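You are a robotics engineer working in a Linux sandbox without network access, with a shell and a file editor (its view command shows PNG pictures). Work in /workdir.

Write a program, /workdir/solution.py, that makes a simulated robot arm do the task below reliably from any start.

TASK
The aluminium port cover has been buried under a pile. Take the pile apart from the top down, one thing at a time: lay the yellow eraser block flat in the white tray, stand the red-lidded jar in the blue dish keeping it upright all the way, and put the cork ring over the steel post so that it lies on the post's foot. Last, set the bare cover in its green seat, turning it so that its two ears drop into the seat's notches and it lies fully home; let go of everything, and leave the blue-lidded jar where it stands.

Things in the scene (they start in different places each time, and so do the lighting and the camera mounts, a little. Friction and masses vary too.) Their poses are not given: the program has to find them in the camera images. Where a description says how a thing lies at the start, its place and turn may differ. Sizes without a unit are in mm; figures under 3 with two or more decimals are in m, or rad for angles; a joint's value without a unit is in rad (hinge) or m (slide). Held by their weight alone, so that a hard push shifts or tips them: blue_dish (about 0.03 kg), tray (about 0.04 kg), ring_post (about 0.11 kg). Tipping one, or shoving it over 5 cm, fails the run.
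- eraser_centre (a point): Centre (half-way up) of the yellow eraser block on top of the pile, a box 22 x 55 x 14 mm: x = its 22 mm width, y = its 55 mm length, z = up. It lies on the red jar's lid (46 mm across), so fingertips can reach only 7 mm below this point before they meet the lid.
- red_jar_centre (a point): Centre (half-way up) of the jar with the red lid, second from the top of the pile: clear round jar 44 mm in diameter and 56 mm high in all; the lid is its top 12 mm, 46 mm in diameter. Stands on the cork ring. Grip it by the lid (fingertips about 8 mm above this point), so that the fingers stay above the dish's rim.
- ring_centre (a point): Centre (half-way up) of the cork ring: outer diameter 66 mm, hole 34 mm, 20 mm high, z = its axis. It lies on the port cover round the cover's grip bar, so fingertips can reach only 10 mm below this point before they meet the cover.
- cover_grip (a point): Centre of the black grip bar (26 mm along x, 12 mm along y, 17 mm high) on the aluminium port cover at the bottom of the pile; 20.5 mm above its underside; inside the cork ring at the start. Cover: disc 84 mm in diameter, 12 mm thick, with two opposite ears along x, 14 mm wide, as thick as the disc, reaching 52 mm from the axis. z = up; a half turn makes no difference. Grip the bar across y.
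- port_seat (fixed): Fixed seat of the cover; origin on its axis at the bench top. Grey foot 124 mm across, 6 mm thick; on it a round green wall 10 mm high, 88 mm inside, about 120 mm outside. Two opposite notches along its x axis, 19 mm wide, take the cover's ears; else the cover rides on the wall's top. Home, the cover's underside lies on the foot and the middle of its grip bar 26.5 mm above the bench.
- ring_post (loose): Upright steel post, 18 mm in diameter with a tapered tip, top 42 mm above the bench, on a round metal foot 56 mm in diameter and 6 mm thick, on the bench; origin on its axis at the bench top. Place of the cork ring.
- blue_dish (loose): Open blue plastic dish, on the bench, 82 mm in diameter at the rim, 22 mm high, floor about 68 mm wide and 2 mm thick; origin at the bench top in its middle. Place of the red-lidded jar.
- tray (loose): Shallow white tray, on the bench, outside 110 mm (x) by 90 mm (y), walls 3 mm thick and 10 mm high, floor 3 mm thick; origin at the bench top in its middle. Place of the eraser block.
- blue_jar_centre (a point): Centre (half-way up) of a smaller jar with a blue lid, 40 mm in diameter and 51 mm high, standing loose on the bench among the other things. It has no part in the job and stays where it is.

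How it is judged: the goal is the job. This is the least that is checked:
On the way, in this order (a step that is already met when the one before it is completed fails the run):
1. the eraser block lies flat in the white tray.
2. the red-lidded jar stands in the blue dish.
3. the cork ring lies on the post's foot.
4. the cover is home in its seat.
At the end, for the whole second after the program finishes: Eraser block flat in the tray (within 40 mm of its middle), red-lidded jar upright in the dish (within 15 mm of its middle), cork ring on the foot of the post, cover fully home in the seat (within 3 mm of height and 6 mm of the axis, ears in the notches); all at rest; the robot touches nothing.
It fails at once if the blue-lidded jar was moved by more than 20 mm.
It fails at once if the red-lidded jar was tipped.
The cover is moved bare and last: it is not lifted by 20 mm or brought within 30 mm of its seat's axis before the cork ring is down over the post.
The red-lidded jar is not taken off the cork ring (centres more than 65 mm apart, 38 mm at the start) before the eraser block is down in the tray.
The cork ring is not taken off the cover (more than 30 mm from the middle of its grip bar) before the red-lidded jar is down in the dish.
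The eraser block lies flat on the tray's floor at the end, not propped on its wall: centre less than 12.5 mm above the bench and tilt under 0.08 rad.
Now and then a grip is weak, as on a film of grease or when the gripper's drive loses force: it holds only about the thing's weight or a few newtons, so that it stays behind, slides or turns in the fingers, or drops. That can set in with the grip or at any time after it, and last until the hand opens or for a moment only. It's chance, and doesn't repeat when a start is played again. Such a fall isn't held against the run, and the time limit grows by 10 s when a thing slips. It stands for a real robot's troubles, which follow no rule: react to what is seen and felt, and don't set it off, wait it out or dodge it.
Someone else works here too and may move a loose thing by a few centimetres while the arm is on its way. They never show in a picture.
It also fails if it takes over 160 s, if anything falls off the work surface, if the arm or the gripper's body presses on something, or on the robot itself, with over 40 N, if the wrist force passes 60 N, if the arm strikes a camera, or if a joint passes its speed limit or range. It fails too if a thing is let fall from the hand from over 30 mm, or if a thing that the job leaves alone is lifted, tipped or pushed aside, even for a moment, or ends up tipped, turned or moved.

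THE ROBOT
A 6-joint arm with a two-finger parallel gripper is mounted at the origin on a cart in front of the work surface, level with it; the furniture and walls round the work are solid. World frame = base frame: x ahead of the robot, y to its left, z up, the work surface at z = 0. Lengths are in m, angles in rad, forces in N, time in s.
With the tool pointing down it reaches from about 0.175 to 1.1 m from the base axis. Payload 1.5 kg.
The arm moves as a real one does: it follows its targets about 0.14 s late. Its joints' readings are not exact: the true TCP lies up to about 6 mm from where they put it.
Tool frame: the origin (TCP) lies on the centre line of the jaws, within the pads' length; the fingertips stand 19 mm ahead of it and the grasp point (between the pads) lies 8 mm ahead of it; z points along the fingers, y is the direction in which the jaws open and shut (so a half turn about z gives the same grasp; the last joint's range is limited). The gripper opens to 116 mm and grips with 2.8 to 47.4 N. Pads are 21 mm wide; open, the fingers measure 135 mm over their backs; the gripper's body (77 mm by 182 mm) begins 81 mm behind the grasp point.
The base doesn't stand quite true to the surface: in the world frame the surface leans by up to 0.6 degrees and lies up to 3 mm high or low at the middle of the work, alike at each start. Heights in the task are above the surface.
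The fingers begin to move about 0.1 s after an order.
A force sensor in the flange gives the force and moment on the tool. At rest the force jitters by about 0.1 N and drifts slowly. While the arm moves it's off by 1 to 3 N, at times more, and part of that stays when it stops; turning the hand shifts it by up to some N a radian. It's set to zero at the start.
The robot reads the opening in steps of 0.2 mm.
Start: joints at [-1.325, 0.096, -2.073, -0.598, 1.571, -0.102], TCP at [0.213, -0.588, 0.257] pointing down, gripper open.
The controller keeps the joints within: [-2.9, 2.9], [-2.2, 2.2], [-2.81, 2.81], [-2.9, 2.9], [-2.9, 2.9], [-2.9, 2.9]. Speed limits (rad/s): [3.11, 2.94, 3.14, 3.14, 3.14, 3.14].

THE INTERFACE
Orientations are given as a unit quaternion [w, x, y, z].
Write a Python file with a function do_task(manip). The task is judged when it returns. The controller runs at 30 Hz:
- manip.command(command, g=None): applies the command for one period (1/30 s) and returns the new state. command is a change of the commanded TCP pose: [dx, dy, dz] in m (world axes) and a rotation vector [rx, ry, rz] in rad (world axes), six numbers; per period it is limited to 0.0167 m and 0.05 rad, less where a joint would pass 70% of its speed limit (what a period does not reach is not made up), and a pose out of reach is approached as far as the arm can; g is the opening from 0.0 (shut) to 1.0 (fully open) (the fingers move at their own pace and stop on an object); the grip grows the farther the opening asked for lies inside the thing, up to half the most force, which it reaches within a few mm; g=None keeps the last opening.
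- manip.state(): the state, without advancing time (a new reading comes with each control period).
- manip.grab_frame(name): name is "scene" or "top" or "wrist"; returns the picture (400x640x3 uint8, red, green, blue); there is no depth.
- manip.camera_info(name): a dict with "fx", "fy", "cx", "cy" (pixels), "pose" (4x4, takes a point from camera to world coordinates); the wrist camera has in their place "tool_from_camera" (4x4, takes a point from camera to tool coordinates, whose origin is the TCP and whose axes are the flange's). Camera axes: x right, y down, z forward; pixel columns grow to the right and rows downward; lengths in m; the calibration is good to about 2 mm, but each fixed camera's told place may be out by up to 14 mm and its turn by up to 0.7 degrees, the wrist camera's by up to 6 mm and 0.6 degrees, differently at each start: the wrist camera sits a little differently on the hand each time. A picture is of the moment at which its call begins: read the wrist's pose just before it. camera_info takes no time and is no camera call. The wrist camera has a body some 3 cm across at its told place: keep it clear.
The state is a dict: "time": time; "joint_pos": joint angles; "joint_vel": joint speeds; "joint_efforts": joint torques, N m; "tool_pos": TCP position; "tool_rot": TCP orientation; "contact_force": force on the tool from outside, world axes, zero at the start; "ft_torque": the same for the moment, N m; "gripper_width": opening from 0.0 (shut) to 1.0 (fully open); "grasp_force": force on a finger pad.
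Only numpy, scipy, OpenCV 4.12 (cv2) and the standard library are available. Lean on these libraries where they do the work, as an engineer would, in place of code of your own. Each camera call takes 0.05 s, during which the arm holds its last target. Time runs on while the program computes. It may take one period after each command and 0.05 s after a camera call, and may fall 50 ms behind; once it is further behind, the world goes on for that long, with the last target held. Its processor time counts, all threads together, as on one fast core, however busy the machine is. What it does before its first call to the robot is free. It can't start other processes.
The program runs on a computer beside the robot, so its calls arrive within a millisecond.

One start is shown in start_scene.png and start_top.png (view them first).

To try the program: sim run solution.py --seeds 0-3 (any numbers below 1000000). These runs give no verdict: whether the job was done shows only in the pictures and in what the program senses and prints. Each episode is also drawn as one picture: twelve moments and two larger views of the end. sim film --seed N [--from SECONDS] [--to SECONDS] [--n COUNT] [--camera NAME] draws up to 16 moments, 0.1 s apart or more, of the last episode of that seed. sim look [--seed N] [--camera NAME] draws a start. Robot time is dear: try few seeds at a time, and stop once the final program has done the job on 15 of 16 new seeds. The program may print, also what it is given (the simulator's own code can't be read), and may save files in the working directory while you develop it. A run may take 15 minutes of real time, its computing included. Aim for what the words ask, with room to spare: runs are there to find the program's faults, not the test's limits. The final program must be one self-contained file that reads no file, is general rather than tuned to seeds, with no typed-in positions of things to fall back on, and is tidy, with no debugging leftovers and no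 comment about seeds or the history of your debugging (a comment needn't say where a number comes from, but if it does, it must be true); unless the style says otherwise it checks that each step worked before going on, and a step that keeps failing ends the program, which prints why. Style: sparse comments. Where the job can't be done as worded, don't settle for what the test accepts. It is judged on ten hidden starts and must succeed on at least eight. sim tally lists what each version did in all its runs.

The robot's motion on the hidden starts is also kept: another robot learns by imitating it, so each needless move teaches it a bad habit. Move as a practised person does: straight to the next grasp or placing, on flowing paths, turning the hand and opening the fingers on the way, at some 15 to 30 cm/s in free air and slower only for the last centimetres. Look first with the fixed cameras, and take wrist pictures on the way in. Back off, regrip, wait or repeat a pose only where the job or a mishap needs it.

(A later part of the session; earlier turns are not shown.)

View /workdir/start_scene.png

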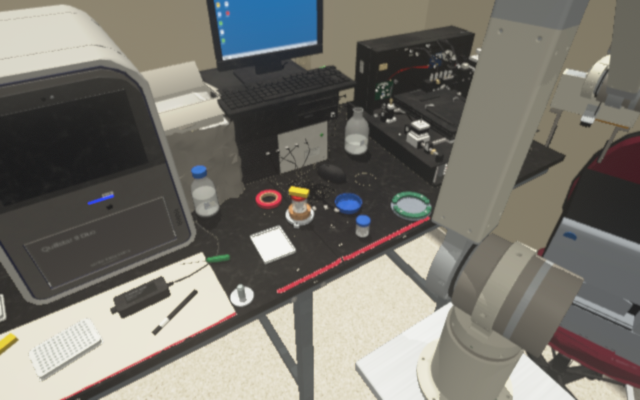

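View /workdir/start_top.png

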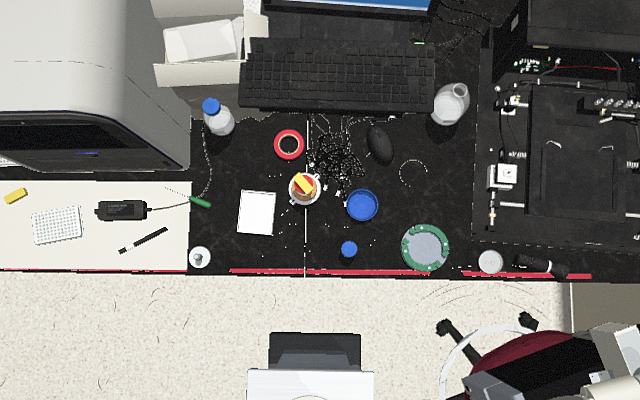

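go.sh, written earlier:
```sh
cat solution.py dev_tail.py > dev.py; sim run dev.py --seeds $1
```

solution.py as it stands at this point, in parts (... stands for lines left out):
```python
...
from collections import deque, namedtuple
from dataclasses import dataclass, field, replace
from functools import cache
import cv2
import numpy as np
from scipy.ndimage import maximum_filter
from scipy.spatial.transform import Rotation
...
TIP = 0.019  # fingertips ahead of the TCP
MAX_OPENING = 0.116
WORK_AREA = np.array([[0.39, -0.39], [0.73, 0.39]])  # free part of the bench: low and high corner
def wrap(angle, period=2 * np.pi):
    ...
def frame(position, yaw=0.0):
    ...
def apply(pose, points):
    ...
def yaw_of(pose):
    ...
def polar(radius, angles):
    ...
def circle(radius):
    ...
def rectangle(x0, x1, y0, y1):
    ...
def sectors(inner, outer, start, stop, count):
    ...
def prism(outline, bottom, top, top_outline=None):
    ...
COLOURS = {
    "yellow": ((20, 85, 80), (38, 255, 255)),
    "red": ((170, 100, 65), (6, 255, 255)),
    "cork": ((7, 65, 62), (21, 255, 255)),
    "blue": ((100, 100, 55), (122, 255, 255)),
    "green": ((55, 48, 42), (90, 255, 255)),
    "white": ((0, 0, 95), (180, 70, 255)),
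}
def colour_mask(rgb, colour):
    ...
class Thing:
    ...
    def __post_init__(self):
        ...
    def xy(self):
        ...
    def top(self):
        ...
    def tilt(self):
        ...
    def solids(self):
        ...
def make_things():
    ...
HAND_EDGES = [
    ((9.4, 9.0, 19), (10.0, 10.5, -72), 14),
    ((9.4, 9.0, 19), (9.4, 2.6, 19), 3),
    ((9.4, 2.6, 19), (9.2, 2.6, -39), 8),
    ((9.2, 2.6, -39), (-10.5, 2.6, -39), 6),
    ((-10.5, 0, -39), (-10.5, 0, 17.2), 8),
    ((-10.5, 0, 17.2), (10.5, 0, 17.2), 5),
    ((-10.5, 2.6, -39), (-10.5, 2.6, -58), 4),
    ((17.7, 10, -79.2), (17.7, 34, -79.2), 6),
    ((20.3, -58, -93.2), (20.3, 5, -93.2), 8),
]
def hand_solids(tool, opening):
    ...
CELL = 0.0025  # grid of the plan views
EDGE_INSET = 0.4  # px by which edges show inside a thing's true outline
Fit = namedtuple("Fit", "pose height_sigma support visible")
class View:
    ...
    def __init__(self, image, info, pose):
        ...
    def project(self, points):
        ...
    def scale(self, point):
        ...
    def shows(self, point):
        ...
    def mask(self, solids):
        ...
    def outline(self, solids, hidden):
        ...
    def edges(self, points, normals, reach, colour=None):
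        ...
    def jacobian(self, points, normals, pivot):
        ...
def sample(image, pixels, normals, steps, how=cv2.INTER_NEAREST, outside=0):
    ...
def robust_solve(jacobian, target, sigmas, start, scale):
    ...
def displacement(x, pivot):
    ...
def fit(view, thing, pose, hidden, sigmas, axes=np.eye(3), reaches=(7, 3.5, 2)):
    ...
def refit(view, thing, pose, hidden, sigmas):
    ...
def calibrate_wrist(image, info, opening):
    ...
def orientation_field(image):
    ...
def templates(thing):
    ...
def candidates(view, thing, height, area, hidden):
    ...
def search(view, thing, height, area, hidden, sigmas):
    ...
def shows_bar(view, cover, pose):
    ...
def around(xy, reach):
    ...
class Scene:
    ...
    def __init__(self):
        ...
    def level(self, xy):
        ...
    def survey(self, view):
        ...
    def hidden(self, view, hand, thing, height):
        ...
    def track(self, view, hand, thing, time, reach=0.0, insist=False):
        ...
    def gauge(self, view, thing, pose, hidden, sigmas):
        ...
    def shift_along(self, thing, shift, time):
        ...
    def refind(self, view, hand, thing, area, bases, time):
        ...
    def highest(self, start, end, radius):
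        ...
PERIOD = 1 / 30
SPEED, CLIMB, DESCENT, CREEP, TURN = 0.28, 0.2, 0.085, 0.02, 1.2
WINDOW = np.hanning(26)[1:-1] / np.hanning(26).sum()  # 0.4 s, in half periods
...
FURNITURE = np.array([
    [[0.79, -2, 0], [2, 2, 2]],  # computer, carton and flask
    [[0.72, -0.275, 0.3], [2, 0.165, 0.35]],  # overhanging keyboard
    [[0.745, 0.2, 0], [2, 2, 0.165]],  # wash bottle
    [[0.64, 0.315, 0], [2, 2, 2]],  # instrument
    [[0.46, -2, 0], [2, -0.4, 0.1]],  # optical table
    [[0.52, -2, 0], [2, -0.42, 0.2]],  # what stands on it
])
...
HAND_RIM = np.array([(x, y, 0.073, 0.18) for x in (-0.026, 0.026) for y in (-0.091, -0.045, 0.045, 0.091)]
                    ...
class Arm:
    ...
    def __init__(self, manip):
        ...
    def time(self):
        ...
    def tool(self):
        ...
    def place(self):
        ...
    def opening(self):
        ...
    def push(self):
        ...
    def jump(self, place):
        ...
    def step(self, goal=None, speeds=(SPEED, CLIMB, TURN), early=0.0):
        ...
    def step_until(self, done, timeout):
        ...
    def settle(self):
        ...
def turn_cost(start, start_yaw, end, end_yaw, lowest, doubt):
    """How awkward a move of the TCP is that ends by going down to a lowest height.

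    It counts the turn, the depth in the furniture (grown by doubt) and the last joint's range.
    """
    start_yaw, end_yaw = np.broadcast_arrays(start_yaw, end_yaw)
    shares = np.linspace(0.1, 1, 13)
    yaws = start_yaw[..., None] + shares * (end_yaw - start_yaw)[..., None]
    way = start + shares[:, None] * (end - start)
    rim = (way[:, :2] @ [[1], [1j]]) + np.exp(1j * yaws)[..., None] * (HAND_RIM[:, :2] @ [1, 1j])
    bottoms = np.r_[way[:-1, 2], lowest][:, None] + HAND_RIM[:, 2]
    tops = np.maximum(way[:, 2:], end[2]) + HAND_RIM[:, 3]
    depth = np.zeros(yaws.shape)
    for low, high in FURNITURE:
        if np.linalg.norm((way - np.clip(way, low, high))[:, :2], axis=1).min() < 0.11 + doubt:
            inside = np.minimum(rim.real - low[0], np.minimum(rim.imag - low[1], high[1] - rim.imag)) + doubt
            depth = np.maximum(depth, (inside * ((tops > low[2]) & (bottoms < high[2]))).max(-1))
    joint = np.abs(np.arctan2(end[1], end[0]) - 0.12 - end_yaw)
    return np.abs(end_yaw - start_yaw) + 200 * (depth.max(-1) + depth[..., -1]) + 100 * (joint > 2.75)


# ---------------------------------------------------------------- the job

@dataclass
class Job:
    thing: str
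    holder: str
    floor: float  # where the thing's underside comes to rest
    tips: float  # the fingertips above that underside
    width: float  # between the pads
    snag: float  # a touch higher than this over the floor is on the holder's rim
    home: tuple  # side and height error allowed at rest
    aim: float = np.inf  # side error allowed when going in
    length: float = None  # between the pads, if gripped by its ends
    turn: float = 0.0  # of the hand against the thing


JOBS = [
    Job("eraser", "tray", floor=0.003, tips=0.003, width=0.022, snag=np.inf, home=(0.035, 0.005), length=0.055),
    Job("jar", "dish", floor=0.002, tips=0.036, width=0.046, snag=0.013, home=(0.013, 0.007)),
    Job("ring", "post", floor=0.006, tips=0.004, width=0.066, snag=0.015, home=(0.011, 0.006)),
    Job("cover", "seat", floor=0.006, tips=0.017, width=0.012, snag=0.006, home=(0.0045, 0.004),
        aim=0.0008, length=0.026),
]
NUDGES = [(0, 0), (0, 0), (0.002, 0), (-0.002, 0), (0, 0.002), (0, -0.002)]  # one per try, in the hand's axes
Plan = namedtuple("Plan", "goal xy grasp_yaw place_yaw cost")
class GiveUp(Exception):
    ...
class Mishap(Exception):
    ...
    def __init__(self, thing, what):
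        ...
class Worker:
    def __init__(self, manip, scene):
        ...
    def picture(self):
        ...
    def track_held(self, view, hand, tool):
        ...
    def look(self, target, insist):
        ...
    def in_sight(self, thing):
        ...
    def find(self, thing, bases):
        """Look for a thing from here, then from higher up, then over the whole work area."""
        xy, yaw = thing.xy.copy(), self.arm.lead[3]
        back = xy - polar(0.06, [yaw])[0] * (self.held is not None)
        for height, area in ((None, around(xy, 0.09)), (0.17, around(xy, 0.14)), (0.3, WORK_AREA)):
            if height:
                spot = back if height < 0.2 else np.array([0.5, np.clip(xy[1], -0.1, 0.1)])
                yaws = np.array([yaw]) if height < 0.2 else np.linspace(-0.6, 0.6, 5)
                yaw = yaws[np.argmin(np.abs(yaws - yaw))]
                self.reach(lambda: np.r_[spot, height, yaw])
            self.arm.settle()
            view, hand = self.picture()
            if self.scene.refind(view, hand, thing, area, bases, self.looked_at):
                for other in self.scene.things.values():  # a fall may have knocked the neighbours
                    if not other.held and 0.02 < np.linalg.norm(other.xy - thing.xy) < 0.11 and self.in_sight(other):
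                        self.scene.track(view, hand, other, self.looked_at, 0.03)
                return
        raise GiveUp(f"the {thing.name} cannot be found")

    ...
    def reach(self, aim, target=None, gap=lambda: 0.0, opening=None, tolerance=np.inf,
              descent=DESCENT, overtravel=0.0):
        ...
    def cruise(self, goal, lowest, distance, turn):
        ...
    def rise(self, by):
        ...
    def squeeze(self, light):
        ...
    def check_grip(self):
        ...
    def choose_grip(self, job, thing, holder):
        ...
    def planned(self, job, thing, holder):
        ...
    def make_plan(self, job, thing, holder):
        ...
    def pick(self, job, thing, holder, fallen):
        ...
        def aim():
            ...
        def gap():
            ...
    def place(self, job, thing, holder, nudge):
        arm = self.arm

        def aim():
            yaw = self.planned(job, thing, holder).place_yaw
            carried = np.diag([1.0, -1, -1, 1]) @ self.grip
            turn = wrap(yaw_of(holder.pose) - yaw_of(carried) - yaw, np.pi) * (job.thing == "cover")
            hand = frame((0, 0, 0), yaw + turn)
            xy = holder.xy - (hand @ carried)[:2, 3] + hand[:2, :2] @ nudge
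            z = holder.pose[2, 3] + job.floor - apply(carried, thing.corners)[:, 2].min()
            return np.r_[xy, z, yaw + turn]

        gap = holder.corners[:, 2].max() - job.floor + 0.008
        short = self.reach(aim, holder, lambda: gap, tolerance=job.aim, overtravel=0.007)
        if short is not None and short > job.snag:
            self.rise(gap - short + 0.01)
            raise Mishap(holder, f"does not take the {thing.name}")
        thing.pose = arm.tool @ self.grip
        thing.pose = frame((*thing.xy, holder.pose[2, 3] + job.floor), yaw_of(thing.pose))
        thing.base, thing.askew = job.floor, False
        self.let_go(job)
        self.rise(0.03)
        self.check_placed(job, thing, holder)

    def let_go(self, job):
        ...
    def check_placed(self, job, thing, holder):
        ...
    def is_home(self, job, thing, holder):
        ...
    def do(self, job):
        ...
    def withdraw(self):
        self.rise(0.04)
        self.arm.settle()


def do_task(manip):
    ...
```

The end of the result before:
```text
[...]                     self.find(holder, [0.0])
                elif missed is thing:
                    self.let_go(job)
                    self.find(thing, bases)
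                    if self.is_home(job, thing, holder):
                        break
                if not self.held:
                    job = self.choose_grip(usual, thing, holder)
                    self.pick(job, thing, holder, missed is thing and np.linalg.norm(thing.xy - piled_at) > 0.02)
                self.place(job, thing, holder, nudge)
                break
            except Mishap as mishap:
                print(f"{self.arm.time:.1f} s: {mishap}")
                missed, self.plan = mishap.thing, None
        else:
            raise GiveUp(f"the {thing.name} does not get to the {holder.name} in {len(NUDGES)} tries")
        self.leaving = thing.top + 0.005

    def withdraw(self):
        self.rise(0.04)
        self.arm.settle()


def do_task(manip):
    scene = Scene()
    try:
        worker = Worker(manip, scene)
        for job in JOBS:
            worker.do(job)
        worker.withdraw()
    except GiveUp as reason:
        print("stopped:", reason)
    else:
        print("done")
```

```bash
cd /workdir && python3 - <<'E'
exec(open('ed.py').read())
between("        back = xy - polar(0.06","            self.arm.settle()\n            view",'''        x, y = xy - polar(0.06, [yaw])[0] * (self.held is not None)  # look past what is held
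        above = np.array([min(x, 0.6), y, 0.17, yaw])
        overview = np.array([0.5, np.clip(y, -0.1, 0.1), 0.3, np.clip(yaw, -0.6, 0.6)])
        for spot, area in ((None, around(xy, 0.09)), (above, around(xy, 0.14)), (overview, WORK_AREA)):
            if spot is not None:
                self.reach(lambda: spot)
''')
rep("    aim: float = np.inf  #","    tolerance: float = np.inf  #")
rep("aim=0.0008","tolerance=0.0008")
rep("tolerance=job.aim","tolerance=job.tolerance")
save()
E
python3 clear.py | tail -1; sim run solution.py --seeds 1000-1003
```

```text
time 23.88375 turn 3.3418750000000004 7.7 j6 2.77 ends [111, 213] [189]
seed 1000: ran (28.8 s, 0.33 s of it while the program computed)
  peaks (forces smoothed over 0.04 s; joint_speed as a share of its limit): {'wrist_N': 14.97, 'joint_speed': 0.48}; upsets: ['tray was moved 30 mm at 1.7 s']
  printed:
    done
seed 1001: ran (27.09 s, 0.33 s of it while the program computed)
  peaks (forces smoothed over 0.04 s; joint_speed as a share of its limit): {'wrist_N': 17.77, 'joint_speed': 0.32}; upsets: ['tray was moved 31 mm at 2.3 s']
  printed:
    done
seed 1002: ran (27.05 s, 0.33 s of it while the program computed)
  peaks (forces smoothed over 0.04 s; joint_speed as a share of its limit): {'wrist_N': 17.89, 'joint_speed': 0.39}
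  printed:
    23.2 s: the seat does not take the cover
    done
seed 1003: ran (33.61 s, 0.34 s of it while the program computed)
  peaks (forces smoothed over 0.04 s; joint_speed as a share of its limit): {'wrist_N': 16.06, 'joint_speed': 0.41}; upsets: ['tray was moved 34 mm at 4.4 s']
  printed:
    18.2 s: the post is not where it was
    20.7 s: the post is not where it was
    23.6 s: the post is not where it was
    26.5 s: the post is not where it was
    29.4 s: the post is not where it was
    32.3 s: the post is not where it was
    stopped: the ring does not get to the post in 6 tries
seed 1000 drawn, picture: /workdir/pics/film_55_1000.png
seed 1001 drawn, picture: /workdir/pics/film_55_1001.png
seed 1002 drawn, picture: /workdir/pics/film_55_1002.png
seed 1003 drawn, picture: /workdir/pics/film_55_1003.png
4 run
```

View /workdir/pics/film_55_1003.png

View /workdir/pics/film_55_1002.png

```bash
cd /workdir && sh go.sh 1002,1003; cat dbg.py zoom2.py
```

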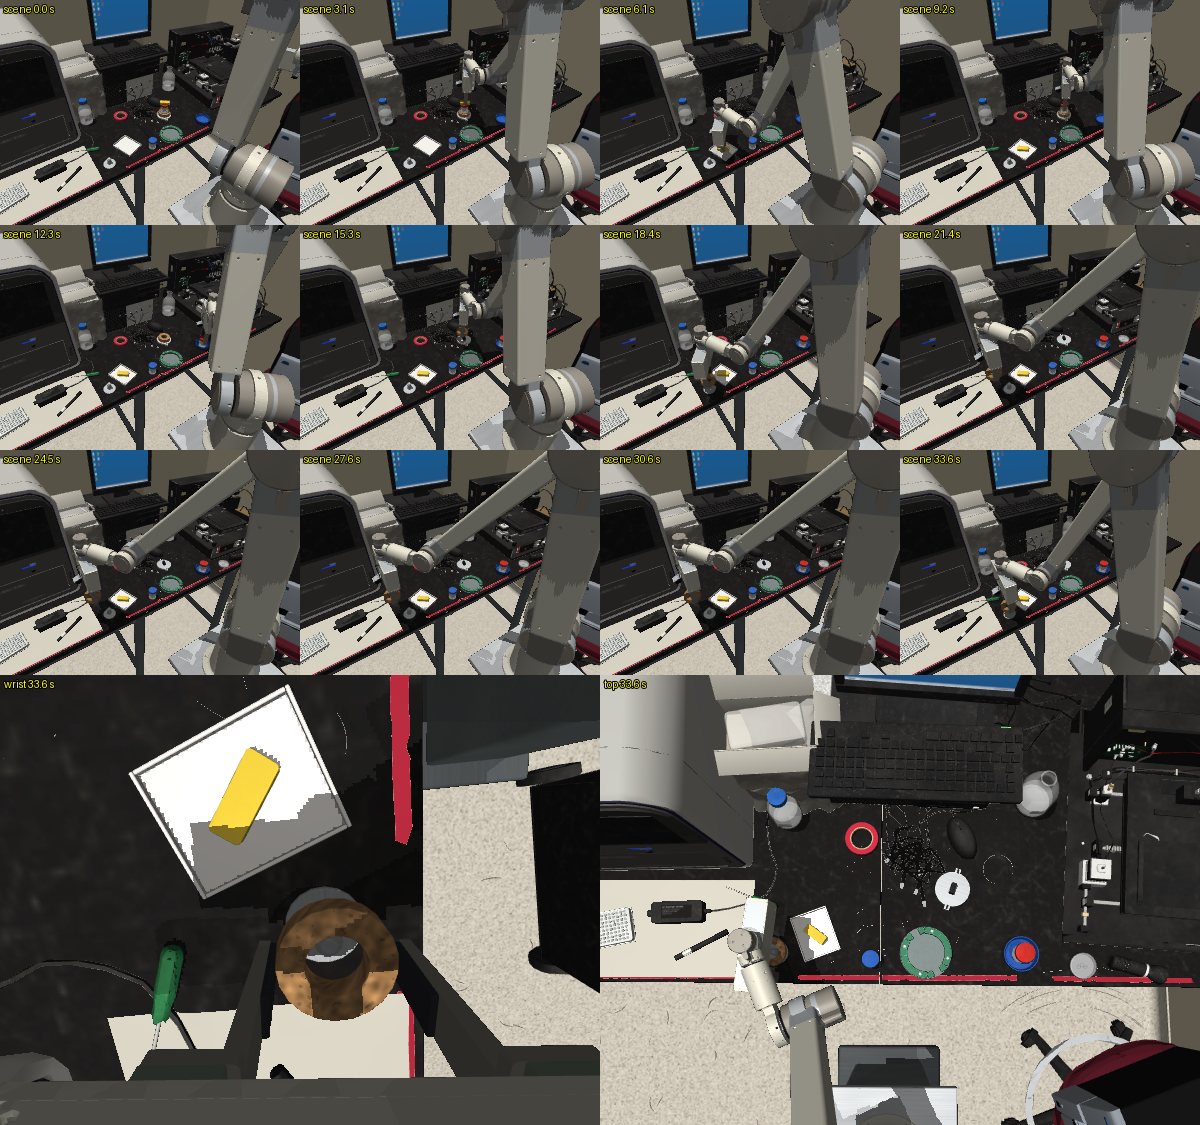

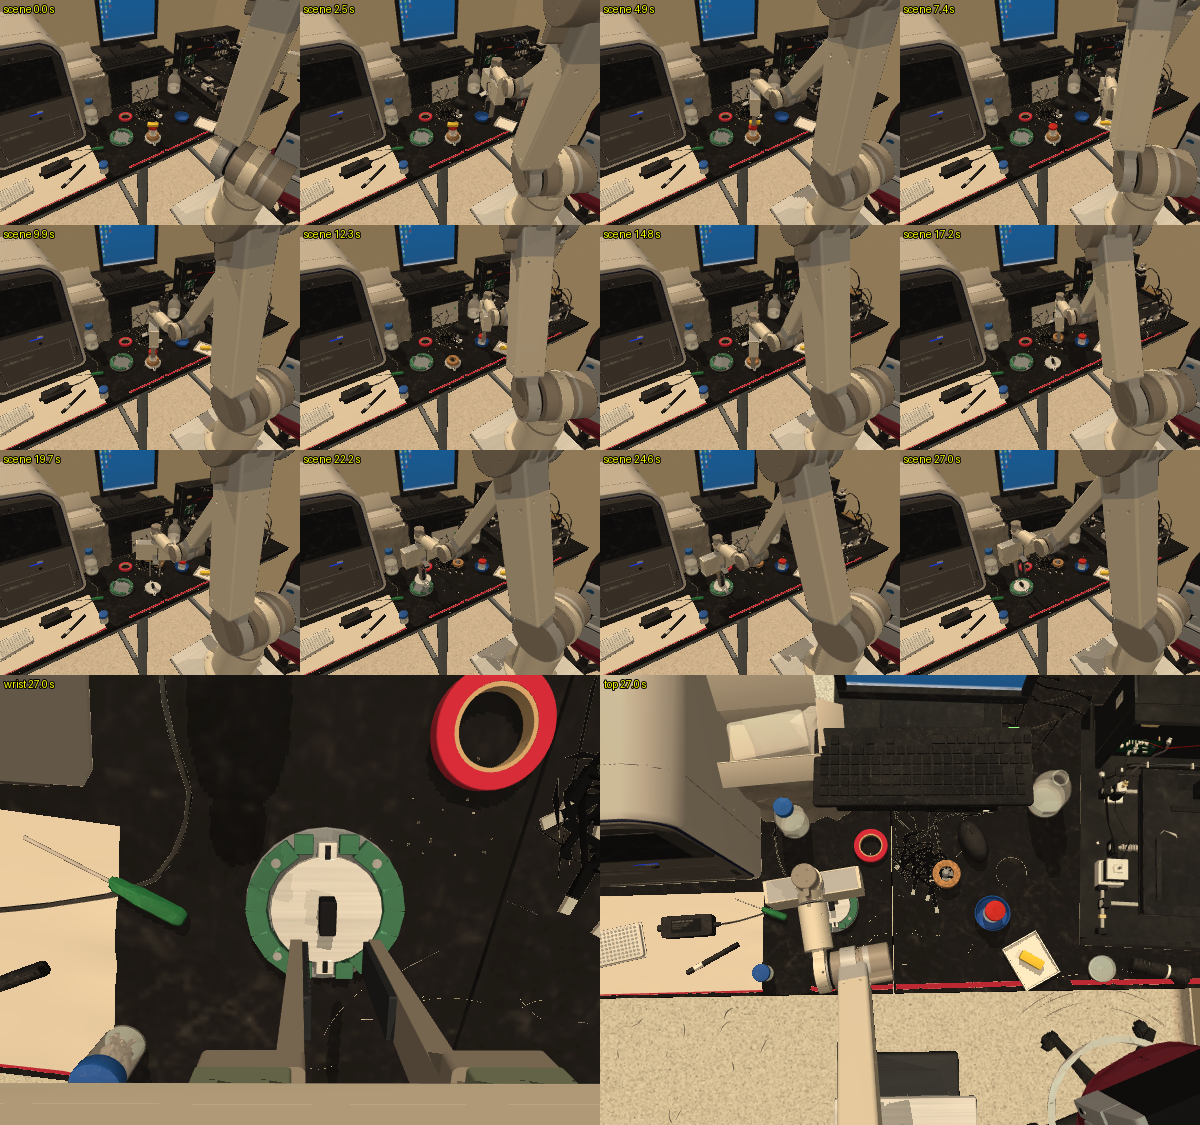

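```text
seed 1002: ran (27.2 s, 0.65 s of it while the program computed)
  peaks (forces smoothed over 0.04 s; joint_speed as a share of its limit): {'wrist_N': 16.89, 'joint_speed': 0.42}
  printed:
      eraser: eraser@4.3:None tray@6.7:2.2 | rel [ 1.6  0.7 -0.8] tilt 0.000 dyaw 0.540 grip [ 4.4 -0.1 19.7]
      jar: jar@9.6:None dish@12.2:-0.3 | rel [ 1.6 -1.9 -0.1] tilt 0.000 dyaw 0.000 grip [-0.3  0.1 56.3]
      ring: ring@14.8:None post@17.6:-0.5 | rel [ 1.2 -0.1 -0.2] tilt 0.000 dyaw -0.000 grip [-0.9 -0.1 22.8]
    23.3 s: the seat does not take the cover
      found 23.8 seat [590.3 161.3   6.4] base 0.0 askew False tilt 0.00
      cover: cover@20.8:None seat@23.2:6.7 seat@24.9:1.0 | rel [ 0.6 -0.5  0.2] tilt 0.000 dyaw 0.003 grip [ 2.2 -0.3 35. ]
    done
    log 47
seed 1003: ran (41.08 s, 0.56 s of it while the program computed)
  peaks (forces smoothed over 0.04 s; joint_speed as a share of its limit): {'wrist_N': 18.39, 'joint_speed': 0.44}; upsets: ['tray was moved 34 mm at 4.7 s']
  printed:
      eraser: eraser@3.8:None tray@6.6:0.9 | rel [-0.4 -0.4 -0.8] tilt 0.000 dyaw 0.585 grip [-0.2  0.3 22.9]
      jar: jar@9.4:None dish@12.1:-1.9 | rel [ 0.5 -1.3 -0.9] tilt 0.000 dyaw -0.000 grip [-0.4  0.1 57.2]
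    18.4 s: the post is not where it was
      found 19.3 post [458.8 266.    5.8] base 0.0 askew False tilt 0.00
    20.9 s: the post is not where it was
      found 21.9 post [458.4 266.3   6.2] base 0.0 askew False tilt 0.00
    23.8 s: the post is not where it was
      found 24.8 post [458.5 266.3   6.3] base 0.0 askew False tilt 0.00
    26.8 s: the post is not where it was
      found 27.7 post [458.5 266.3   6.3] base 0.0 askew False tilt 0.00
    29.6 s: the post is not where it was
      found 30.6 post [458.5 266.3   6.4] base 0.0 askew False tilt 0.00
      ring: ring@14.6:None post@18.4:EXC -@19.2:None post@20.9:EXC -@21.9:None post@23.8:EXC -@24.8:None post@26.8:EXC -@27.6:None post@29.6:EXC -@30.5:None post@32.5:0.0 | rel [-1.7  0.2 -1. ] tilt 0.000 dyaw 0.524 grip [ 1.6  0.1 30.4]
      cover: cover@35.7:None seat@38.8:1.0 | rel [ 1.2 -0.6  0.8] tilt 0.000 dyaw -0.000 grip [-0.6 -0.1 36.5]
    done
    log 48
seed 1002 drawn, picture: /workdir/pics/film_57_1002.png
seed 1003 drawn, picture: /workdir/pics/film_57_1003.png
2 run
import sys,pickle
from solution import *
def tool(s):
    W=frame(s['tool_pos']);W[:3,:3]=Rotation.from_quat(s['tool_rot'],scalar_first=True).as_matrix();return W
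sc=Scene();th=sc.things;O=[]
for a in sys.argv[1:]:
    n,i,tt=a.split(':');t=th[n];L=pickle.load(open(f'logs/{i}.pk','rb'));f=min([f for f in L['fr'] if 'poses' in f],key=lambda f:abs(f['st']['time']-float(tt)))
    W=tool(f['st']);v=View(f['im'],f['info'],W@f['mount'])
    for m in th:th[m].pose=f['poses'][m]
    h=sc.hidden(v,hand_solids(W,f['st']['gripper_width']*.116),t,t.pose[2,3]);r=fit(v,t,t.pose,h,[.005,.005,.008,0,0,.1*t.oblong]);P=r.pose;print(a,r.support,r.visible,(P-t.pose)[:3,3]*1000)
    c=v.project(P[:3,3]+[0,0,t.face/2]);k=4;M=np.array([[k,0,315-k*c[0]],[0,k,315-k*c[1]]]);im=f['im'][:,:,::-1].copy();im[~colour_mask(v.image,t.colour),0]+=40;b=cv2.warpAffine(im,M,(630,630),flags=cv2.INTER_CUBIC)
    p,nr,_=v.outline([apply(P,q) for q in t.shown],h);o,fo=v.edges(p,nr,3.5,t.colour)
    for u,nn,oo,ff in zip(v.project(p),nr,o,fo):
        cv2.circle(b,tuple(map(int,np.rint(M@[*u,1]))),1,(255,0,255),-1)
        if ff:cv2.circle(b,tuple(map(int,np.rint(M@[*(u+oo*nn),1]))),2,(0,255,0),-1)
    O.append(b)
O+=[O[0]*0]*(-len(O)%3);cv2.imwrite('m.png',np.vstack([np.hstack(O[i:i+3]) for i in range(0,len(O),3)]))
import sys,pickle
from solution import *
def tool(s):
    W=frame(s['tool_pos']);W[:3,:3]=Rotation.from_quat(s['tool_rot'],scalar_first=True).as_matrix();return W
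th=make_things();O=[];n=sys.argv[1];t=th[n]
for a in sys.argv[2:]:
    i,tt=a.split(':');L=pickle.load(open(f'logs/{i}.pk','rb'));f=min([f for f in L['fr'] if 'poses' in f],key=lambda f:abs(f['st']['time']-float(tt)))
    W=tool(f['st']);v=View(f['im'],f['info'],W@f['mount']);P=f['poses'][n]
    c=v.project(P[:3,3]+[0,0,t.face/2]);k=2.6;M=np.array([[k,0,315-k*c[0]],[0,k,315-k*c[1]]]);b=cv2.warpAffine(f['im'][:,:,::-1].copy(),M,(630,630),flags=cv2.INTER_CUBIC)
    for p in v.project(v.outline([apply(P,q) for q in t.shown],np.zeros((400,640),'u1'))[0]):cv2.circle(b,tuple(map(int,np.rint(M@[*p,1]))),1,(255,0,255),-1)
    cv2.putText(b,a,(5,25),0,.8,(0,255,255),2);O.append(b)
O+=[O[0]*0]*(-len(O)%3);cv2.imwrite('m.png',np.vstack([np.hstack(O[i:i+3]) for i in range(0,len(O),3)]))
```

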